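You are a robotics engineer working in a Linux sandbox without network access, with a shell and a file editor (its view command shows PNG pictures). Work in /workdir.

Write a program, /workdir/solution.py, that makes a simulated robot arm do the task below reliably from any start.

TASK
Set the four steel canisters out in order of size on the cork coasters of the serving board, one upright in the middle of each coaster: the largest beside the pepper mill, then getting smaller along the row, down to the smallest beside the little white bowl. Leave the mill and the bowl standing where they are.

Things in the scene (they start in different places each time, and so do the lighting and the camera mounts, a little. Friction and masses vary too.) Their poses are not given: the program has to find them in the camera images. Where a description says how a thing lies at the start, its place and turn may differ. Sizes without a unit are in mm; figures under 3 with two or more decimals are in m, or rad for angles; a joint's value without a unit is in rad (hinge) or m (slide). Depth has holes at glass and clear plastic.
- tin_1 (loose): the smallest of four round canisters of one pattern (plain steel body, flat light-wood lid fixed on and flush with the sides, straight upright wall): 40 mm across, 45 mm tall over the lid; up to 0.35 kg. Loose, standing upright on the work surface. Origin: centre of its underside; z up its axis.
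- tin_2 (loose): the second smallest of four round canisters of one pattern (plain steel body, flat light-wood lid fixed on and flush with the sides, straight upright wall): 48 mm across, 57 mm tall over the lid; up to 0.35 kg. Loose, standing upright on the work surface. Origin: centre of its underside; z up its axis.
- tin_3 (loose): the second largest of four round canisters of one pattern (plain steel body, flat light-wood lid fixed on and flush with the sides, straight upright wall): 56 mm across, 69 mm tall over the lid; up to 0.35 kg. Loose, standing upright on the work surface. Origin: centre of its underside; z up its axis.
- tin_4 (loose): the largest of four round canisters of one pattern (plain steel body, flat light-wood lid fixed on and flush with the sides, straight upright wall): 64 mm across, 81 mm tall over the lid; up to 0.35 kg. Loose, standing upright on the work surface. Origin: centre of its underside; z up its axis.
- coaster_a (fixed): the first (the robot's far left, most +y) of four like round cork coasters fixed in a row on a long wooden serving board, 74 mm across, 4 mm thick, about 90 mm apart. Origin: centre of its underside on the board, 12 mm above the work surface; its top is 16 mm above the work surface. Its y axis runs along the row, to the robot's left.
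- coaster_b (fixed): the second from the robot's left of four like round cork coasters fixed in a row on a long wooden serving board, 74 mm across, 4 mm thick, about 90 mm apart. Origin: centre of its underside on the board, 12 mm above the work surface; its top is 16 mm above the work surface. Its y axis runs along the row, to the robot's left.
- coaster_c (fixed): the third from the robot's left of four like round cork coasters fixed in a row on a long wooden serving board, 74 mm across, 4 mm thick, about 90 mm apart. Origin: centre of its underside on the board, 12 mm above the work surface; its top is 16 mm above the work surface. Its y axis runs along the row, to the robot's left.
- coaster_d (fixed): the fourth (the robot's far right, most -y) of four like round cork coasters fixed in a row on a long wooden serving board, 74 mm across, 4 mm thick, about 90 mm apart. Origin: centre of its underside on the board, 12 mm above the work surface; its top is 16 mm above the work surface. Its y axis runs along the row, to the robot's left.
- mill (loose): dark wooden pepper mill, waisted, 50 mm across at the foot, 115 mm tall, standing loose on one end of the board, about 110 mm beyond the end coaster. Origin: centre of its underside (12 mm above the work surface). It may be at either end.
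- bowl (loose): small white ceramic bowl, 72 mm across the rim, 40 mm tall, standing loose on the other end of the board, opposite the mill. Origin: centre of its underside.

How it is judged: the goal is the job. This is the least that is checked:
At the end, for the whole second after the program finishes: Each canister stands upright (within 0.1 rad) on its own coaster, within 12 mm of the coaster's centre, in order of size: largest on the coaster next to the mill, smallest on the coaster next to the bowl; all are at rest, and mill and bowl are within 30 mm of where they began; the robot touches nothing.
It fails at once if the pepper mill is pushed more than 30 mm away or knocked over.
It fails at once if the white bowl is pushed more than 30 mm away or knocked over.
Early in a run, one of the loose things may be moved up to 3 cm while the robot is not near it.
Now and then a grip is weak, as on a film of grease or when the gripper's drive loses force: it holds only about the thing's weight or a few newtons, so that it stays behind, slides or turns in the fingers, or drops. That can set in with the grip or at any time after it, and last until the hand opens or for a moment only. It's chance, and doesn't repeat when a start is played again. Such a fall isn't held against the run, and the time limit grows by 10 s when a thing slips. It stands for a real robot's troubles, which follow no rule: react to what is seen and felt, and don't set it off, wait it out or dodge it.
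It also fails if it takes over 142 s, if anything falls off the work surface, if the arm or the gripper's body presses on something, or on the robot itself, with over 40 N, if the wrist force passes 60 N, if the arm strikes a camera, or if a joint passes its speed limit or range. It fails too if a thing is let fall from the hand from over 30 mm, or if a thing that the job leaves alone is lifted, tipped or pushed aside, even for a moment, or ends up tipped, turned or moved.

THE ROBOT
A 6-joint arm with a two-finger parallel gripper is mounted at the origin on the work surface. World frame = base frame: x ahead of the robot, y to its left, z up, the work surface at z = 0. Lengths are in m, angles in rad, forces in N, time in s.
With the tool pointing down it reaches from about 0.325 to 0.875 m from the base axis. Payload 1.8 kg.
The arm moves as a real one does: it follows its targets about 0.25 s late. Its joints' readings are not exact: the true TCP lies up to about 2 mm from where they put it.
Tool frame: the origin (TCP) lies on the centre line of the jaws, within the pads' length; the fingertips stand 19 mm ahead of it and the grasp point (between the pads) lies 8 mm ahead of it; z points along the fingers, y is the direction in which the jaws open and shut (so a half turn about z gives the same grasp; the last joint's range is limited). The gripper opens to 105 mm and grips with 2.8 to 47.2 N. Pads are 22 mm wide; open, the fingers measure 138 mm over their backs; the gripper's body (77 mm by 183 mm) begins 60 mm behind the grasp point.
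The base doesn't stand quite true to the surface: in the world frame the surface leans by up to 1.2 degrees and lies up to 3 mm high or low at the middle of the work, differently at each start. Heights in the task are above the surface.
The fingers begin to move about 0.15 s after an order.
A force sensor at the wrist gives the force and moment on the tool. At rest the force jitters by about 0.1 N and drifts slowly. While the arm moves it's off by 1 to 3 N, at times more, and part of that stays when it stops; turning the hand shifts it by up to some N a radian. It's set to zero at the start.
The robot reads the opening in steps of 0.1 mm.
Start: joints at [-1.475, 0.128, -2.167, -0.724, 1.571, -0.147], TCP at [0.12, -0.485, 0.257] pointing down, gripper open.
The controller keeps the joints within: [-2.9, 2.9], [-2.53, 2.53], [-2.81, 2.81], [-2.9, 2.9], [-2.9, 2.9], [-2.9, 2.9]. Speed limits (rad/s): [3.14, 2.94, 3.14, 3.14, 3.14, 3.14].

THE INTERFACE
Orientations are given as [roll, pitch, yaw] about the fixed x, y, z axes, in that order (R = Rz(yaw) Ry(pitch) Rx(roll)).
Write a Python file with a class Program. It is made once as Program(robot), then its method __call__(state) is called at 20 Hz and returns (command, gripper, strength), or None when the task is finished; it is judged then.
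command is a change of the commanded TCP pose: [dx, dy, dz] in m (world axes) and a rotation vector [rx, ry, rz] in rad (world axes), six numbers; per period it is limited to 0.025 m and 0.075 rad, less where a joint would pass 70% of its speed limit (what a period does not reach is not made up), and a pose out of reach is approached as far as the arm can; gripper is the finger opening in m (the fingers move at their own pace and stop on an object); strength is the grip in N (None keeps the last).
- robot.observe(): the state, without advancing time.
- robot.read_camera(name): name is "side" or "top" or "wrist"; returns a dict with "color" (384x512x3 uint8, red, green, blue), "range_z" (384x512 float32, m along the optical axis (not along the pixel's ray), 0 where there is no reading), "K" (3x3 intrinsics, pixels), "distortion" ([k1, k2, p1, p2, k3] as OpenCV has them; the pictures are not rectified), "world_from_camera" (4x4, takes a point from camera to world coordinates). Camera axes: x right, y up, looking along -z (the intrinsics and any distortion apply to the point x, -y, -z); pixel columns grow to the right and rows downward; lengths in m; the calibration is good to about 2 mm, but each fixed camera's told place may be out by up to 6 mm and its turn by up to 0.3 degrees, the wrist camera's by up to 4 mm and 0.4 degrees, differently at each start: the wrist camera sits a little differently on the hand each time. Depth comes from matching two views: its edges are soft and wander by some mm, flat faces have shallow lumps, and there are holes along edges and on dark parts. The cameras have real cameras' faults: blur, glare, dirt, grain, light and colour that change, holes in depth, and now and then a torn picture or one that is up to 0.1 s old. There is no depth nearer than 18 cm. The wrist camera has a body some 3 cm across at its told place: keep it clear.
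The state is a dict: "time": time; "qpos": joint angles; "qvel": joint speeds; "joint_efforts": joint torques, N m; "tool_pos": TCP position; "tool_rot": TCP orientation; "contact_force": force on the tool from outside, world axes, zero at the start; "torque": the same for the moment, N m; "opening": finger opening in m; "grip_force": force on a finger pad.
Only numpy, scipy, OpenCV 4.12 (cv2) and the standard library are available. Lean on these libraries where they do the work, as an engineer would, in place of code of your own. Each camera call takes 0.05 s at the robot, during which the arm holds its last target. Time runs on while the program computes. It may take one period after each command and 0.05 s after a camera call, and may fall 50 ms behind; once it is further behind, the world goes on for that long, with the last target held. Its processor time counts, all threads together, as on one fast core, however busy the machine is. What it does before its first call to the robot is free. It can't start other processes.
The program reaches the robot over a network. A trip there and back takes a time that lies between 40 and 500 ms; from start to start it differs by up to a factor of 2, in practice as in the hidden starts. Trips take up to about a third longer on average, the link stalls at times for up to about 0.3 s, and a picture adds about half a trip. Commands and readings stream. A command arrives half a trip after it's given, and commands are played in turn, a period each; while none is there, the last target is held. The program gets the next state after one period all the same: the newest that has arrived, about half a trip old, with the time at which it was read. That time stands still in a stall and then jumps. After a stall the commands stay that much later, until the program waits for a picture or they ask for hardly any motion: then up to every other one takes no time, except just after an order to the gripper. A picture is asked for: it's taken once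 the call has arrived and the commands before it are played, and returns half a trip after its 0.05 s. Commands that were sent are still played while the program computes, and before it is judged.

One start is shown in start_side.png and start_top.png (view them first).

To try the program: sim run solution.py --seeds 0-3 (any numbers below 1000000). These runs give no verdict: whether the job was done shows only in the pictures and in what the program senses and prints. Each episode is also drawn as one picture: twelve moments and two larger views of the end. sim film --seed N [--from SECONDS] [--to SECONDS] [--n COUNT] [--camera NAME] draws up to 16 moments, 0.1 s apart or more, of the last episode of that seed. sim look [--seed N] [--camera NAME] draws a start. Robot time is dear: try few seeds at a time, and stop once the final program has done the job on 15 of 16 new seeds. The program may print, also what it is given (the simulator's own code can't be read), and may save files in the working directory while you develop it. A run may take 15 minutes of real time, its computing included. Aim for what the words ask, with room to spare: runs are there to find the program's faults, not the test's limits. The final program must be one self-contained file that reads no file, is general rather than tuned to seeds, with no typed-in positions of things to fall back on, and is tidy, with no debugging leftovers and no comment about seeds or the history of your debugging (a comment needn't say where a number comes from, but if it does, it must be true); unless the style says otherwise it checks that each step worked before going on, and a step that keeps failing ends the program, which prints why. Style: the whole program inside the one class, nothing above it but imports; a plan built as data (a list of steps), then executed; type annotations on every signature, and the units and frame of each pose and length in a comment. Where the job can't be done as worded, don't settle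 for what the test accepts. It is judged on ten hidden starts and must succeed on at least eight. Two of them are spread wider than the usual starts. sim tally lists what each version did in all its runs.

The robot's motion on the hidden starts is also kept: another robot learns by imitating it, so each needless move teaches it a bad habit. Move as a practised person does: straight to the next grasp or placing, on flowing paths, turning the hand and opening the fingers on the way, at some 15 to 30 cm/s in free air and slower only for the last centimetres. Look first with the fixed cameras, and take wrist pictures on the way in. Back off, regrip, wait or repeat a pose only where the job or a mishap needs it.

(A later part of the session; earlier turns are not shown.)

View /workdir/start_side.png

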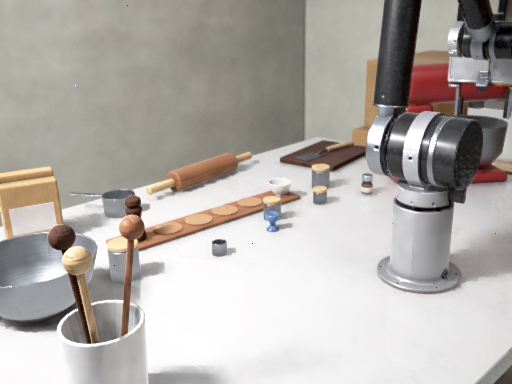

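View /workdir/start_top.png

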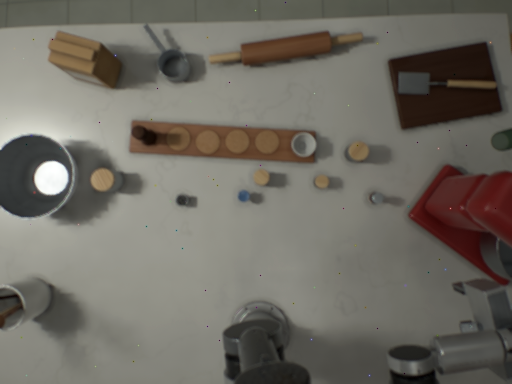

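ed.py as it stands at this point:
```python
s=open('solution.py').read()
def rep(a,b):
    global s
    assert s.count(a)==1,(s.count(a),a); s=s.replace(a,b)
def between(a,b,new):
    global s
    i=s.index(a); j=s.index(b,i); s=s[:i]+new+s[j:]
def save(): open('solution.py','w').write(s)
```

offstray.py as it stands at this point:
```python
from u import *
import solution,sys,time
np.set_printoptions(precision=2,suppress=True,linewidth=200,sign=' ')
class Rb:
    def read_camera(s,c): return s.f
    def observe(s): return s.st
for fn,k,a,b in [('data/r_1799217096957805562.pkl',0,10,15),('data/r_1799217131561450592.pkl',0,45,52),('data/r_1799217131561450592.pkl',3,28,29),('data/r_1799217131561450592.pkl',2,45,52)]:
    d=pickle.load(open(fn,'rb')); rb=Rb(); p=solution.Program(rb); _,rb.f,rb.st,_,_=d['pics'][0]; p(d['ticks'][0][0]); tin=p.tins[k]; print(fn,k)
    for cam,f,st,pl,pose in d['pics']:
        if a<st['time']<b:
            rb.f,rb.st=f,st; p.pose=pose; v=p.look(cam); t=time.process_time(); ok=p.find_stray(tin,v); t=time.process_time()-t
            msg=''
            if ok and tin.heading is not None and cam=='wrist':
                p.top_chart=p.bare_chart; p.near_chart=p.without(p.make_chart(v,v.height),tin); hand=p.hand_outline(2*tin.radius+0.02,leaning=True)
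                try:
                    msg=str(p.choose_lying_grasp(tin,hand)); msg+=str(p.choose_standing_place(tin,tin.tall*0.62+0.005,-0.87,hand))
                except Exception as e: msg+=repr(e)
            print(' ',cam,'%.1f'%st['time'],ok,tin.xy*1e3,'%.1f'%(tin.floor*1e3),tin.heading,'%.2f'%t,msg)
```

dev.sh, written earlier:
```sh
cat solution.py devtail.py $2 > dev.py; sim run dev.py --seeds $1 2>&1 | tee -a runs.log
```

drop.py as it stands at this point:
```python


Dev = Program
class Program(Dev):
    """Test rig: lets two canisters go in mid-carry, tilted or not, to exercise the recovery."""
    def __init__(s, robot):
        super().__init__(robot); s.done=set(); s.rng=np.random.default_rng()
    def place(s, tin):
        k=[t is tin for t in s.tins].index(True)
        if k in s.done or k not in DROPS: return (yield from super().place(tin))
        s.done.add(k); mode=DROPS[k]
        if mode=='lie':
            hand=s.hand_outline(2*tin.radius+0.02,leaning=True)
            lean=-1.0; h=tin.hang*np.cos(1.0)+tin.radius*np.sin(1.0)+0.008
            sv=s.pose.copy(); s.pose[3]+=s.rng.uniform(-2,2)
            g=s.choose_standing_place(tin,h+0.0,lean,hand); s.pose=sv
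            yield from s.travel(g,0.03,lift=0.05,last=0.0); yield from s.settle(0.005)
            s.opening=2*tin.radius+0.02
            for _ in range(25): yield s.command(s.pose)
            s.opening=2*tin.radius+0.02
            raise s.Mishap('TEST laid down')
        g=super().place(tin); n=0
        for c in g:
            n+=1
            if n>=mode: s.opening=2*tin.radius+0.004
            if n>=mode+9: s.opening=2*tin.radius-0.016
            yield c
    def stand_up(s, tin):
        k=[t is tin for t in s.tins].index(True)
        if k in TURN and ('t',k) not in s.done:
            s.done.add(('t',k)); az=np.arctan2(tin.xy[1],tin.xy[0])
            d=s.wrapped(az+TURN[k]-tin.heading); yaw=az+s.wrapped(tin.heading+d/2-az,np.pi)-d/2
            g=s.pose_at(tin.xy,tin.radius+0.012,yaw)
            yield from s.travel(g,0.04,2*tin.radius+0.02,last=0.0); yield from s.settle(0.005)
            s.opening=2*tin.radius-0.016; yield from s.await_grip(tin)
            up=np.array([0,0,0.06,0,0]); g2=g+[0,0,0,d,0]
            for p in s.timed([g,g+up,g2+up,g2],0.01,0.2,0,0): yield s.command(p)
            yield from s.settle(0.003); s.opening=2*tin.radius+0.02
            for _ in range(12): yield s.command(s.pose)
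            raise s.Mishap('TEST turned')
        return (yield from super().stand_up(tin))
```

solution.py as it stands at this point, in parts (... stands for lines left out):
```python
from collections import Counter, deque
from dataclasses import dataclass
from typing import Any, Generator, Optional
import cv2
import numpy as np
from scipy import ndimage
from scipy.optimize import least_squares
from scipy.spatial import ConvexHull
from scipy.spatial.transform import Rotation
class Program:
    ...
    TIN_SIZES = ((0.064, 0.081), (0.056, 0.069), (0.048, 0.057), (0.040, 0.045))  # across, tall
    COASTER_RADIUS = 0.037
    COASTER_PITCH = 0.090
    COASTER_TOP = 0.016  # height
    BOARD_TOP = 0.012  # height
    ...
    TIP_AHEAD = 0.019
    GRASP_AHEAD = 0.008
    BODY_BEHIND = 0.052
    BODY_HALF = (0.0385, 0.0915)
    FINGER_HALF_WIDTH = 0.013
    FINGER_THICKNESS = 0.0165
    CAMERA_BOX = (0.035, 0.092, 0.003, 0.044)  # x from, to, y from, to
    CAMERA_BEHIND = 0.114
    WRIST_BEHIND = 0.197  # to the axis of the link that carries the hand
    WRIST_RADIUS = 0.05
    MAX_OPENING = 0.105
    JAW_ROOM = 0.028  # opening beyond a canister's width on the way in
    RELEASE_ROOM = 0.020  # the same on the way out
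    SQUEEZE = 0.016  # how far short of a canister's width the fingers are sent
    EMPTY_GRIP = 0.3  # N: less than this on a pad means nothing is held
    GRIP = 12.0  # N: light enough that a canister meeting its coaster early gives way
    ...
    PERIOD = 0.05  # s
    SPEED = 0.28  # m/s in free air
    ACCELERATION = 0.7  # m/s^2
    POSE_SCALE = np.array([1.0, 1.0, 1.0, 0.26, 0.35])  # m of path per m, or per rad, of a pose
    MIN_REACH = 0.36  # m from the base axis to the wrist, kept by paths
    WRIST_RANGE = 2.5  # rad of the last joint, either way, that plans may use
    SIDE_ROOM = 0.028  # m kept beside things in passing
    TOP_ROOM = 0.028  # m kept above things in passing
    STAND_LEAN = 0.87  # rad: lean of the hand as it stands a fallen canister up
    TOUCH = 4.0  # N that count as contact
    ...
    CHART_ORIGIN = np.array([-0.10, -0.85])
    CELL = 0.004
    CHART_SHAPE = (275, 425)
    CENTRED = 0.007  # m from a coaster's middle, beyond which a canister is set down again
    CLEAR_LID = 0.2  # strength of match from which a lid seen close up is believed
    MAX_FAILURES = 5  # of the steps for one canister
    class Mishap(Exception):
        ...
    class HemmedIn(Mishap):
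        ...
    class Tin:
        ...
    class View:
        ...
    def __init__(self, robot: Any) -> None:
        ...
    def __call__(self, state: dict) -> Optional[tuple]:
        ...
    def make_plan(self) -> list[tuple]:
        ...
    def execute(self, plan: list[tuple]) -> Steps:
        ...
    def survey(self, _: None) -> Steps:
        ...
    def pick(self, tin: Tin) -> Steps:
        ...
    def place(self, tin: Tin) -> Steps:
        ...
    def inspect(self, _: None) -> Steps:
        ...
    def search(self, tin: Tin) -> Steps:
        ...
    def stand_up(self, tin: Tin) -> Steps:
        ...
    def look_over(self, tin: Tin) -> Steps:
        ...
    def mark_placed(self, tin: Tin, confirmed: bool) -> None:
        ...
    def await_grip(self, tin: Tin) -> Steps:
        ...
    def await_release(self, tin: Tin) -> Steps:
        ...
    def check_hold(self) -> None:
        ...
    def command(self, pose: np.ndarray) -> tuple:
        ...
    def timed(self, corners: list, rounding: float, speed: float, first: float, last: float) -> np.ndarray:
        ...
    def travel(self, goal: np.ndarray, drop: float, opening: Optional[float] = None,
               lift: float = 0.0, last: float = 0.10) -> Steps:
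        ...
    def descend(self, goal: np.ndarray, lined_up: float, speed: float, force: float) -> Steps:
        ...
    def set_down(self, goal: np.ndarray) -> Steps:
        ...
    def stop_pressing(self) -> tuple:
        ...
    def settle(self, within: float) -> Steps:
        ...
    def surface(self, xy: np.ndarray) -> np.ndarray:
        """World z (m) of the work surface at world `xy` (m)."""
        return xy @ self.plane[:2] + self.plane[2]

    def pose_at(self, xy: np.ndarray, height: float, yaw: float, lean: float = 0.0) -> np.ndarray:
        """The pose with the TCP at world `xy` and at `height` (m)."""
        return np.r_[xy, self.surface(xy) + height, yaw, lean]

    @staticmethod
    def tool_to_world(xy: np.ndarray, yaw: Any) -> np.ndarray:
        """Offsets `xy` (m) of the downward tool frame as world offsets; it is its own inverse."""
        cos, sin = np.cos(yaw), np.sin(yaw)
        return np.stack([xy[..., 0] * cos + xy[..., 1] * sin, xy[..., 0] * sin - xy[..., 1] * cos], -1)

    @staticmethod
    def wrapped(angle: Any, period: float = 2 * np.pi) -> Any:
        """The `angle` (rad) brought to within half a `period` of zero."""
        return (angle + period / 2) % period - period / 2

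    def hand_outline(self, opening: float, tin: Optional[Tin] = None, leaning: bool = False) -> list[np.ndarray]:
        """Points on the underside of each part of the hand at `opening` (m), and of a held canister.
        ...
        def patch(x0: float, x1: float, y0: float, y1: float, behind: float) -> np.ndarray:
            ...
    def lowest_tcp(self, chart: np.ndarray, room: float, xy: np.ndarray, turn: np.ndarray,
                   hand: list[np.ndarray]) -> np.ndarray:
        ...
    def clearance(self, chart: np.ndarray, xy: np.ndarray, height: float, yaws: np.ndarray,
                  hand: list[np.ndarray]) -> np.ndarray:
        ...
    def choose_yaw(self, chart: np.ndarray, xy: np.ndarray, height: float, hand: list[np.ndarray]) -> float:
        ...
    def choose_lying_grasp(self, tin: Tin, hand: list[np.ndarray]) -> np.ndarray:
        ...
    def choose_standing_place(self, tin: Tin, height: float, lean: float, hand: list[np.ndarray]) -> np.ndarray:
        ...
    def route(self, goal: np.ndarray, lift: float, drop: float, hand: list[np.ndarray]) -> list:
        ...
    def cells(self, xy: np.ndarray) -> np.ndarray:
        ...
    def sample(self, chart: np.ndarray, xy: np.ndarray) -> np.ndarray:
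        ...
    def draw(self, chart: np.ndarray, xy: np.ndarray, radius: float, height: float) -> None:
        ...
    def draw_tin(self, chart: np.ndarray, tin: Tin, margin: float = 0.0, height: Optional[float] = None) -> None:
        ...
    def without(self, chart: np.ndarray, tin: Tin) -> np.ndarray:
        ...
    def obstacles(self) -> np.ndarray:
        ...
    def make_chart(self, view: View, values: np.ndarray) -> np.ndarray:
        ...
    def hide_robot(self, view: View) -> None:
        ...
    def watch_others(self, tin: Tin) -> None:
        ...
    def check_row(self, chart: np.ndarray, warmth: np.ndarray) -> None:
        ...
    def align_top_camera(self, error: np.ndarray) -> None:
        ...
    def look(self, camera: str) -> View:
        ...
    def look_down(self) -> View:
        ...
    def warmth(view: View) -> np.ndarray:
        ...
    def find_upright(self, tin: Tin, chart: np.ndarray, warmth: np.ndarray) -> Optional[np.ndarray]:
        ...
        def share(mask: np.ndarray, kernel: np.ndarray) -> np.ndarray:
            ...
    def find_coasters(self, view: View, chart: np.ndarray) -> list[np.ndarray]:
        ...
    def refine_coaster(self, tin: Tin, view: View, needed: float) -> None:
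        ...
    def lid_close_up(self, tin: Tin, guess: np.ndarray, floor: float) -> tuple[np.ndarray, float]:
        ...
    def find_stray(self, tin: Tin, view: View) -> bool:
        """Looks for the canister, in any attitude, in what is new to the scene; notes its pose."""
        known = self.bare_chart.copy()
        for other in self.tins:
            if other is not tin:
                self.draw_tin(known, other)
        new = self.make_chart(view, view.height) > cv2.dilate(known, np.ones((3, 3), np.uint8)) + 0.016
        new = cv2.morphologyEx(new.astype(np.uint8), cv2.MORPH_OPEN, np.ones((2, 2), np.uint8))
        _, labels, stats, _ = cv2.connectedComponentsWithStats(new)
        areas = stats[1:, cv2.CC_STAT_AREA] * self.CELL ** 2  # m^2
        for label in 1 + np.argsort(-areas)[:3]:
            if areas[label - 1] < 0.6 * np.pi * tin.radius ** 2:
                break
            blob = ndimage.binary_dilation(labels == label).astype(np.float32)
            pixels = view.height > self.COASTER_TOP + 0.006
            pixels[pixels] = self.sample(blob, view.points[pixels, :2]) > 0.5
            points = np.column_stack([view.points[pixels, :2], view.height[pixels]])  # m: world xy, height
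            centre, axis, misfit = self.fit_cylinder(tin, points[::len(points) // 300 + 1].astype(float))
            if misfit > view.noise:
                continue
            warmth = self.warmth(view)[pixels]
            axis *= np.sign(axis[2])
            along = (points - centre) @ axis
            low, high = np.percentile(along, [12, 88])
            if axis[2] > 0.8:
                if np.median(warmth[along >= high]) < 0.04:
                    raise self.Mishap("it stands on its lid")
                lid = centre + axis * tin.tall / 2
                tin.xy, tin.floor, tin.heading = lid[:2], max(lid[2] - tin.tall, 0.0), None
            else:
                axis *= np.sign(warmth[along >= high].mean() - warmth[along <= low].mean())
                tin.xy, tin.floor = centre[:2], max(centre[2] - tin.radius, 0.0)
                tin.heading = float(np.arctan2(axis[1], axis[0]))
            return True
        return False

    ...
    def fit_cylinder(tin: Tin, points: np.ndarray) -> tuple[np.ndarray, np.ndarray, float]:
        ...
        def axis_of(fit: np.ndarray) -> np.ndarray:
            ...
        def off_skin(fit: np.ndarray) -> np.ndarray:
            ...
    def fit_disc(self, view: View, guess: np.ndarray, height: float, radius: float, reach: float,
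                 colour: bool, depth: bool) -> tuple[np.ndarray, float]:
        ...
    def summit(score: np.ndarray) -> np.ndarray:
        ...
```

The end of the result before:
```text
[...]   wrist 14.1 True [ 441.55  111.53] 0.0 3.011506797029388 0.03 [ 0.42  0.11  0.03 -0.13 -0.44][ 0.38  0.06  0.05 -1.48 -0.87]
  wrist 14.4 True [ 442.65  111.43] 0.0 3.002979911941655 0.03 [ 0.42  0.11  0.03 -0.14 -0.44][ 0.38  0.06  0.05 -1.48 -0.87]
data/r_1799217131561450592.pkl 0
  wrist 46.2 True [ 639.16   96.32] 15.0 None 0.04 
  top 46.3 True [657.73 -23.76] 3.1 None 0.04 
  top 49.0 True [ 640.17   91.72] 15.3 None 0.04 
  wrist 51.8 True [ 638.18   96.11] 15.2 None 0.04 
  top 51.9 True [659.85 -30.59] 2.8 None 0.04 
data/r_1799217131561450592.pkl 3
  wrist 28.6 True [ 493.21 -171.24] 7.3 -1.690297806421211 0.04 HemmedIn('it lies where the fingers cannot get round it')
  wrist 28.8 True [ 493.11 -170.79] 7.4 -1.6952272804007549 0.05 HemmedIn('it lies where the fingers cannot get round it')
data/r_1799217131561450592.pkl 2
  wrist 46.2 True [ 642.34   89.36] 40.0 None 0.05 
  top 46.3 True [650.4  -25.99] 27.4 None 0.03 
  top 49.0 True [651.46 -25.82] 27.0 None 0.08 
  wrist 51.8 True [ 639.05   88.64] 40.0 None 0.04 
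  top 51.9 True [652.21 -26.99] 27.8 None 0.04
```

```bash
cd /workdir; cat > edit5.py <<'E'
from ed import *
between("        _, labels, stats, _ = cv2.conn","    @staticmethod\n    def fit_cylinder",'''        count, labels, stats, middles = cv2.connectedComponentsWithStats(new)
        nearest_first = 1 + np.argsort(np.linalg.norm(middles[1:, ::-1] - self.cells(tin.xy), axis=1))
        large = stats[nearest_first, cv2.CC_STAT_AREA] * self.CELL ** 2 > 0.6 * np.pi * tin.radius ** 2
        for label in nearest_first[large][:3]:
            blob = ndimage.binary_dilation(labels == label).astype(np.float32)
            pixels = view.height > self.COASTER_TOP + 0.006
            pixels[pixels] = self.sample(blob, view.points[pixels, :2]) > 0.5
            points = np.column_stack([view.points[pixels, :2], view.height[pixels]])  # m: world xy, height
            centre, axis, misfit = self.fit_cylinder(tin, points[::len(points) // 300 + 1].astype(float))
            axis *= np.sign(axis[2])
            standing = axis[2] > 0.8
            floor = centre[2] - (tin.tall / 2 if standing else tin.radius)  # height
            if misfit > view.noise or not -2 * view.noise < floor < self.COASTER_TOP + 0.008:
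                continue
            warmth = self.warmth(view)[pixels]
            along = (points - centre) @ axis
            if standing:
                if np.median(warmth[along >= np.median(along)]) < 0.04:
                    raise self.Mishap("it stands on its lid")
                tin.xy, tin.heading = (centre + axis * tin.tall / 2)[:2], None
            else:
                ridge = np.linalg.norm(points - centre - np.outer(along, axis) - [0, 0, tin.radius], axis=1) \\
                    < 0.6 * tin.radius
                if ridge.sum() < 10:
                    continue
                first, last = np.percentile(along[ridge], [1, 99])
                tin.xy = (centre + axis * (first + last) / 2)[:2]
                axis *= np.sign(warmth[ridge & (along > last - 0.006)].mean()
                                - warmth[ridge & (along < first + 0.006)].mean())
                tin.heading = float(np.arctan2(axis[1], axis[0]))
            tin.floor = max(floor, 0.0)
            return True
        return False

''')
rep("count, labels, stats, middles","_, labels, stats, middles")
save()
E
python3 edit5.py; python3 offstray.py | head -26
sed -i 's/if n>=mode+9:/if n>=mode+4:/' drop.py
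(echo; echo "DROPS={0:22,1:0,2:20,3:18}; TURN={}"; cat drop.py) > rig.py; bash dev.sh 11-14 rig.py | grep -v "fit r"
```

```text
data/r_1799217096957805562.pkl 0
  wrist 10.7 True [ 442.6   111.26] 0.0 3.0059800425596985 0.04 [ 0.42  0.11  0.03 -0.14 -0.44][ 0.38  0.06  0.05 -1.48 -0.87]
  wrist 11.0 True [ 442.33  111.46] 0.0 3.009171935253552 0.03 [ 0.42  0.11  0.03 -0.13 -0.44][ 0.38  0.06  0.05 -1.48 -0.87]
  wrist 11.4 True [ 442.62  111.17] 0.0 3.032907161228852 0.04 [ 0.42  0.11  0.03 -0.11 -0.44][ 0.38  0.03  0.05 -1.56 -0.87]
  wrist 11.7 True [ 442.92  111.2 ] 0.0 3.016648158217112 0.04 [ 0.43  0.11  0.03 -0.12 -0.44][ 0.38  0.06  0.05 -1.48 -0.87]
  wrist 11.9 True [ 442.77  111.31] 0.0 3.0202479726862643 0.04 [ 0.42  0.11  0.03 -0.12 -0.44][ 0.38  0.06  0.05 -1.48 -0.87]
  wrist 12.2 True [ 442.54  111.14] 0.0 3.007890105244842 0.03 [ 0.42  0.11  0.03 -0.13 -0.44][ 0.38  0.06  0.05 -1.48 -0.87]
  wrist 12.5 True [ 442.42  111.33] 0.0 3.0133203099127455 0.04 [ 0.42  0.11  0.03 -0.13 -0.44][ 0.38  0.06  0.05 -1.48 -0.87]
  wrist 12.8 True [ 442.68  111.41] 0.0 3.0042918987000524 0.03 [ 0.42  0.11  0.03 -0.14 -0.44][ 0.38  0.06  0.05 -1.48 -0.87]
  wrist 13.2 True [ 442.83  111.43] 0.0 3.015724118353563 0.04 [ 0.42  0.11  0.03 -0.13 -0.44][ 0.38  0.06  0.05 -1.48 -0.87]
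  wrist 13.6 True [ 442.32  111.29] 0.0 3.009375063265991 0.03 [ 0.42  0.11  0.03 -0.13 -0.44][ 0.38  0.06  0.05 -1.48 -0.87]
  wrist 13.8 True [ 442.51  111.39] 0.0 3.0076640128846437 0.03 [ 0.42  0.11  0.03 -0.13 -0.44][ 0.38  0.03  0.05 -1.56 -0.87]
  wrist 14.1 True [ 442.73  111.38] 0.0 3.011506797029388 0.03 [ 0.42  0.11  0.03 -0.13 -0.44][ 0.38  0.06  0.05 -1.48 -0.87]
  wrist 14.4 True [ 442.59  111.44] 0.0 3.002979911941655 0.04 [ 0.42  0.11  0.03 -0.14 -0.44][ 0.38  0.06  0.05 -1.48 -0.87]
data/r_1799217131561450592.pkl 0
  wrist 46.2 True [ 639.16   96.32] 15.4 None 0.04 
  top 46.3 True [657.73 -23.76] 3.1 None 0.04 
  top 49.0 True [659.99 -29.51] 2.2 None 0.04 
  wrist 51.8 True [658.87 -26.91] 3.6 None 0.04 
  top 51.9 True [659.85 -30.59] 3.0 None 0.04 
data/r_1799217131561450592.pkl 3
  wrist 28.6 True [ 493.41 -169.55] 7.3 -1.690297806421211 0.04 HemmedIn('it lies where the fingers cannot get round it')
  wrist 28.8 True [ 493.3  -169.23] 7.4 -1.6952272804007549 0.05 HemmedIn('it lies where the fingers cannot get round it')
data/r_1799217131561450592.pkl 2
  wrist 46.2 True [ 487.87 -149.66] 0.0 -1.7056863705554774 0.04 HemmedIn('it lies where the fingers cannot get round it')
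  top 46.3 True [ 483.91 -160.63] 0.0 -1.7723829605444814 0.04 
seed 11: ran (71.93 s, 0.96 s of it while the program computed)
  peaks (forces smoothed over 0.04 s; joint_speed as a share of its limit): {'wrist_N': 22.27, 'joint_speed': 0.49}
  printed:
    7.3 s: place, 64 mm canister: it slipped out of the fingers
       cyl [453.7 112.9  31.1] [ 0.98 -0.21 -0.  ] misfit 0.6
       cyl [444.7 114.8  31.2] [-0.98  0.21  0.  ] misfit 0.6
    8.9 s: the 64 mm canister lies on its side; standing it up
    8.9 s: stand_up, 64 mm canister: it lies where the fingers cannot get round it
    13.5 s: 56 mm canister placed
    18.4 s: place, 48 mm canister: it slipped out of the fingers
       cyl [469.   16.8  23.2] [1.   0.04 0.01] misfit 0.6
       cyl [469.1  16.8  23.2] [1.   0.04 0.01] misfit 0.6
    19.9 s: the 48 mm canister lies on its side; standing it up
    19.9 s: stand_up, 48 mm canister: it lies where the fingers cannot get round it
    25.8 s: place, 40 mm canister: it slipped out of the fingers
       cyl [ 380.  -441.3   19.2] [ 1.   -0.07 -0.  ] misfit 0.6
       cyl [ 379.5 -441.3   19.2] [-1.    0.07  0.  ] misfit 0.7
    27.5 s: the 40 mm canister lies on its side; standing it up
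    27.5 s: stand_up, 40 mm canister: it lies where the fingers cannot get round it
       cyl [446.6 113.7  31.5] [ 0.96 -0.28  0.01] misfit 2.0
       cyl [447.9 115.2  31. ] [ 0.98 -0.21  0.  ] misfit 0.6
       cyl [446.  115.5  31.1] [ 0.98 -0.22  0.  ] misfit 0.7
    31.9 s: the 64 mm canister lies on its side; standing it up
    46.6 s: 64 mm canister placed
       cyl [466.6  14.2  23.3] [-1.   -0.04 -0.01] misfit 0.6
       cyl [467.5  14.4  23.2] [-1.   -0.05 -0.01] misfit 0.7
    49.2 s: the 48 mm canister lies on its side; standing it up
    63.2 s: 48 mm canister placed
       cyl [ 379.8 -441.3   19.2] [-1.    0.07 -0.  ] misfit 0.6
       cyl [ 380.  -441.5   19.2] [ 1.   -0.07 -0.02] misfit 0.7
    66.7 s: the 40 mm canister lies on its side; standing it up
    66.7 s: stand_up, 40 mm canister: it lies where the fingers cannot get round it
       cyl [ 380.  -441.2   19.2] [ 1.   -0.07 -0.  ] misfit 0.7
       cyl [ 380.4 -441.4   19.3] [ 1.   -0.07 -0.01] misfit 0.6
    68.6 s: the 40 mm canister lies on its side; standing it up
    68.6 s: stand_up, 40 mm canister: it lies where the fingers cannot get round it
       cyl [ 380.4 -441.4   19.3] [-1.    0.07 -0.  ] misfit 0.6
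       cyl [ 379.5 -441.3   19.4] [ 1.   -0.07 -0.01] misfit 0.6
    70.4 s: the 40 mm canister lies on its side; standing it up
    70.4 s: stand_up, 40 mm canister: it lies where the fingers cannot get round it
    Giving up on the 40 mm canister after 5 failures.
    LOG /workdir/data/r_1799217413287343428.pkl
seed 12: stopped at 85.41 s: the program stopped with an error, or used up its computing time (85.41 s, 0.66 s of it while the program computed)
  peaks (forces smoothed over 0.04 s; joint_speed as a share of its limit): {'wrist_N': 28.16, 'joint_speed': 0.41}
  printed:
    Traceback (most recent call last):
      File "/workdir/dev.py", line 989, in __call__
        fn='/workdir/data/r_%d.pkl'%time.time_ns(); pickle.dump(s.L,open(fn,'wb')); print('LOG',fn)
                                                    ~~~~~~~~~~~^^^^^^^^^^^^^^^^^^^
    OSError: [Errno 27] File too large
    7.4 s: 64 mm canister placed
    14.0 s: 56 mm canister placed
    19.7 s: place, 48 mm canister: it slipped out of the fingers
       cyl [ 545.4 -128.5   23.4] [ 1.   -0.05  0.01] misfit 0.6
       cyl [ 545.5 -128.5   23.4] [ 1.   -0.05  0.  ] misfit 0.6
    21.2 s: the 48 mm canister lies on its side; standing it up
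    35.6 s: 48 mm canister placed
    40.2 s: place, 40 mm canister: it slipped out of the fingers
       cyl [ 548.5 -217.9   19.5] [ 0.98 -0.18  0.01] misfit 0.6
       cyl [ 548.6 -217.9   19.4] [ 0.98 -0.18  0.01] misfit 0.6
    41.6 s: the 40 mm canister lies on its side; standing it up
    54.9 s: 40 mm canister placed
    56.1 s: inspect, 64 mm canister: it is not seen to stand on its coaster
       cyl [648.4  67.8  56.2] [-0. -0.  1.] misfit 0.6
    62.0 s: 64 mm canister placed
    63.1 s: inspect, 56 mm canister: it is not seen to stand on its coaster
       cyl [519.7  44.   27.7] [0.96 0.29 0.03] misfit 2.0
       cyl [519.6  45.8  27.5] [ 0.95  0.31 -0.  ] misfit 0.6
       cyl [520.4  45.8  27.3] [0.95 0.31 0.01] misfit 0.6
    68.6 s: the 56 mm canister lies on its side; standing it up
    84.2 s: 56 mm canister placed
    85.4 s: all four canisters stand on their coasters.
seed 13: ran (78.22 s, 0.9 s of it while the program computed)
  peaks (forces smoothed over 0.04 s; joint_speed as a share of its limit): {'wrist_N': 24.34, 'joint_speed': 0.36}
  printed:
    5.7 s: place, 64 mm canister: it slipped out of the fingers
       cyl [535.7 -39.6  40.5] [ 0. -0.  1.] misfit 0.7
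    11.2 s: 64 mm canister placed
    17.3 s: 56 mm canister placed
    22.9 s: place, 48 mm canister: it slipped out of the fingers
       cyl [ 429.5 -109.1   23.6] [-0.14  0.99 -0.01] misfit 0.6
       cyl [ 429.6 -109.    23.7] [-0.13  0.99 -0.01] misfit 0.6
    24.7 s: the 48 mm canister lies on its side; standing it up
    38.0 s: 48 mm canister placed
    42.6 s: place, 40 mm canister: it slipped out of the fingers
       cyl [571.8 352.1  19.6] [-1.    0.03  0.01] misfit 0.6
       cyl [572.6 352.2  19.6] [-1.    0.02  0.01] misfit 0.6
    44.2 s: the 40 mm canister lies on its side; standing it up
    57.9 s: 40 mm canister placed
    59.1 s: inspect, 56 mm canister: it is not seen to stand on its coaster
       cyl [524.9  34.8  27.5] [0.85 0.53 0.  ] misfit 0.5
       cyl [525.   34.7  27.6] [ 0.84  0.54 -0.  ] misfit 0.5
    60.8 s: the 56 mm canister lies on its side; standing it up
    75.6 s: 56 mm canister placed
    76.8 s: all four canisters stand on their coasters.
    LOG /workdir/data/r_1799217414194527787.pkl
seed 14: ran (76.4 s, 1.18 s of it while the program computed)
  peaks (forces smoothed over 0.04 s; joint_speed as a share of its limit): {'wrist_N': 15.68, 'joint_speed': 0.47}
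  printed:
    6.3 s: place, 64 mm canister: it slipped out of the fingers
       cyl [522.2  93.5  31.6] [1.   0.02 0.01] misfit 0.6
       cyl [522.2  90.8  31.5] [1.   0.02 0.  ] misfit 0.5
       cyl [522.1  89.6  31.4] [-1.   -0.02 -0.  ] misfit 0.6
    7.9 s: the 64 mm canister lies on its side; standing it up
    12.0 s: stand_up, 64 mm canister: it slipped out of the fingers
       cyl [522.6  87.8  31.4] [-1.   -0.01 -0.  ] misfit 0.5
       cyl [524.   88.   31.5] [1.   0.01 0.  ] misfit 0.5
    13.9 s: the 64 mm canister lies on its side; standing it up
    26.7 s: 64 mm canister placed
    33.5 s: 56 mm canister placed
    39.8 s: place, 48 mm canister: it slipped out of the fingers
       cyl [585.1 -93.7  23.6] [0.99 0.17 0.  ] misfit 0.8
       cyl [585.1 -93.8  23.7] [ 0.98  0.19 -0.  ] misfit 1.0
    41.3 s: the 48 mm canister lies on its side; standing it up
    41.3 s: stand_up, 48 mm canister: it lies where the fingers cannot get round it
    46.0 s: place, 40 mm canister: it slipped out of the fingers
       cyl [492.6  39.1  19.5] [0.99 0.15 0.  ] misfit 0.6
       cyl [492.8  38.4  19.6] [0.99 0.16 0.  ] misfit 0.6
    47.9 s: the 40 mm canister lies on its side; standing it up
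    62.2 s: 40 mm canister placed
       cyl [570.  -74.3  28.3] [-0.58  0.81  0.06] misfit 10.0
       cyl [546.2 -44.8  30.3] [1.   0.   0.06] misfit 14.1
    66.1 s: search, 48 mm canister: it is not to be seen
       cyl [565.9 -63.9  28.8] [ 0.56 -0.81 -0.17] misfit 11.3
       cyl [545.6 -45.6  31.4] [ 1.   -0.01  0.02] misfit 16.6
    70.5 s: search, 48 mm canister: it is not to be seen
       cyl [562.2 -68.4  49.7] [-0.57  0.62 -0.54] misfit 10.0
       cyl [547.  -45.9  32. ] [ 1.   -0.04  0.01] misfit 14.7
    75.0 s: search, 48 mm canister: it is not to be seen
    Giving up on the 48 mm canister after 5 failures.
    LOG /workdir/data/r_1799217422114700652.pkl
seed 11 drawn, picture: /workdir/pics/film_27_11.png
seed 12 drawn, picture: /workdir/pics/film_27_12.png
seed 13 drawn, picture: /workdir/pics/film_27_13.png
seed 14 drawn, picture: /workdir/pics/film_27_14.png
4 run
```

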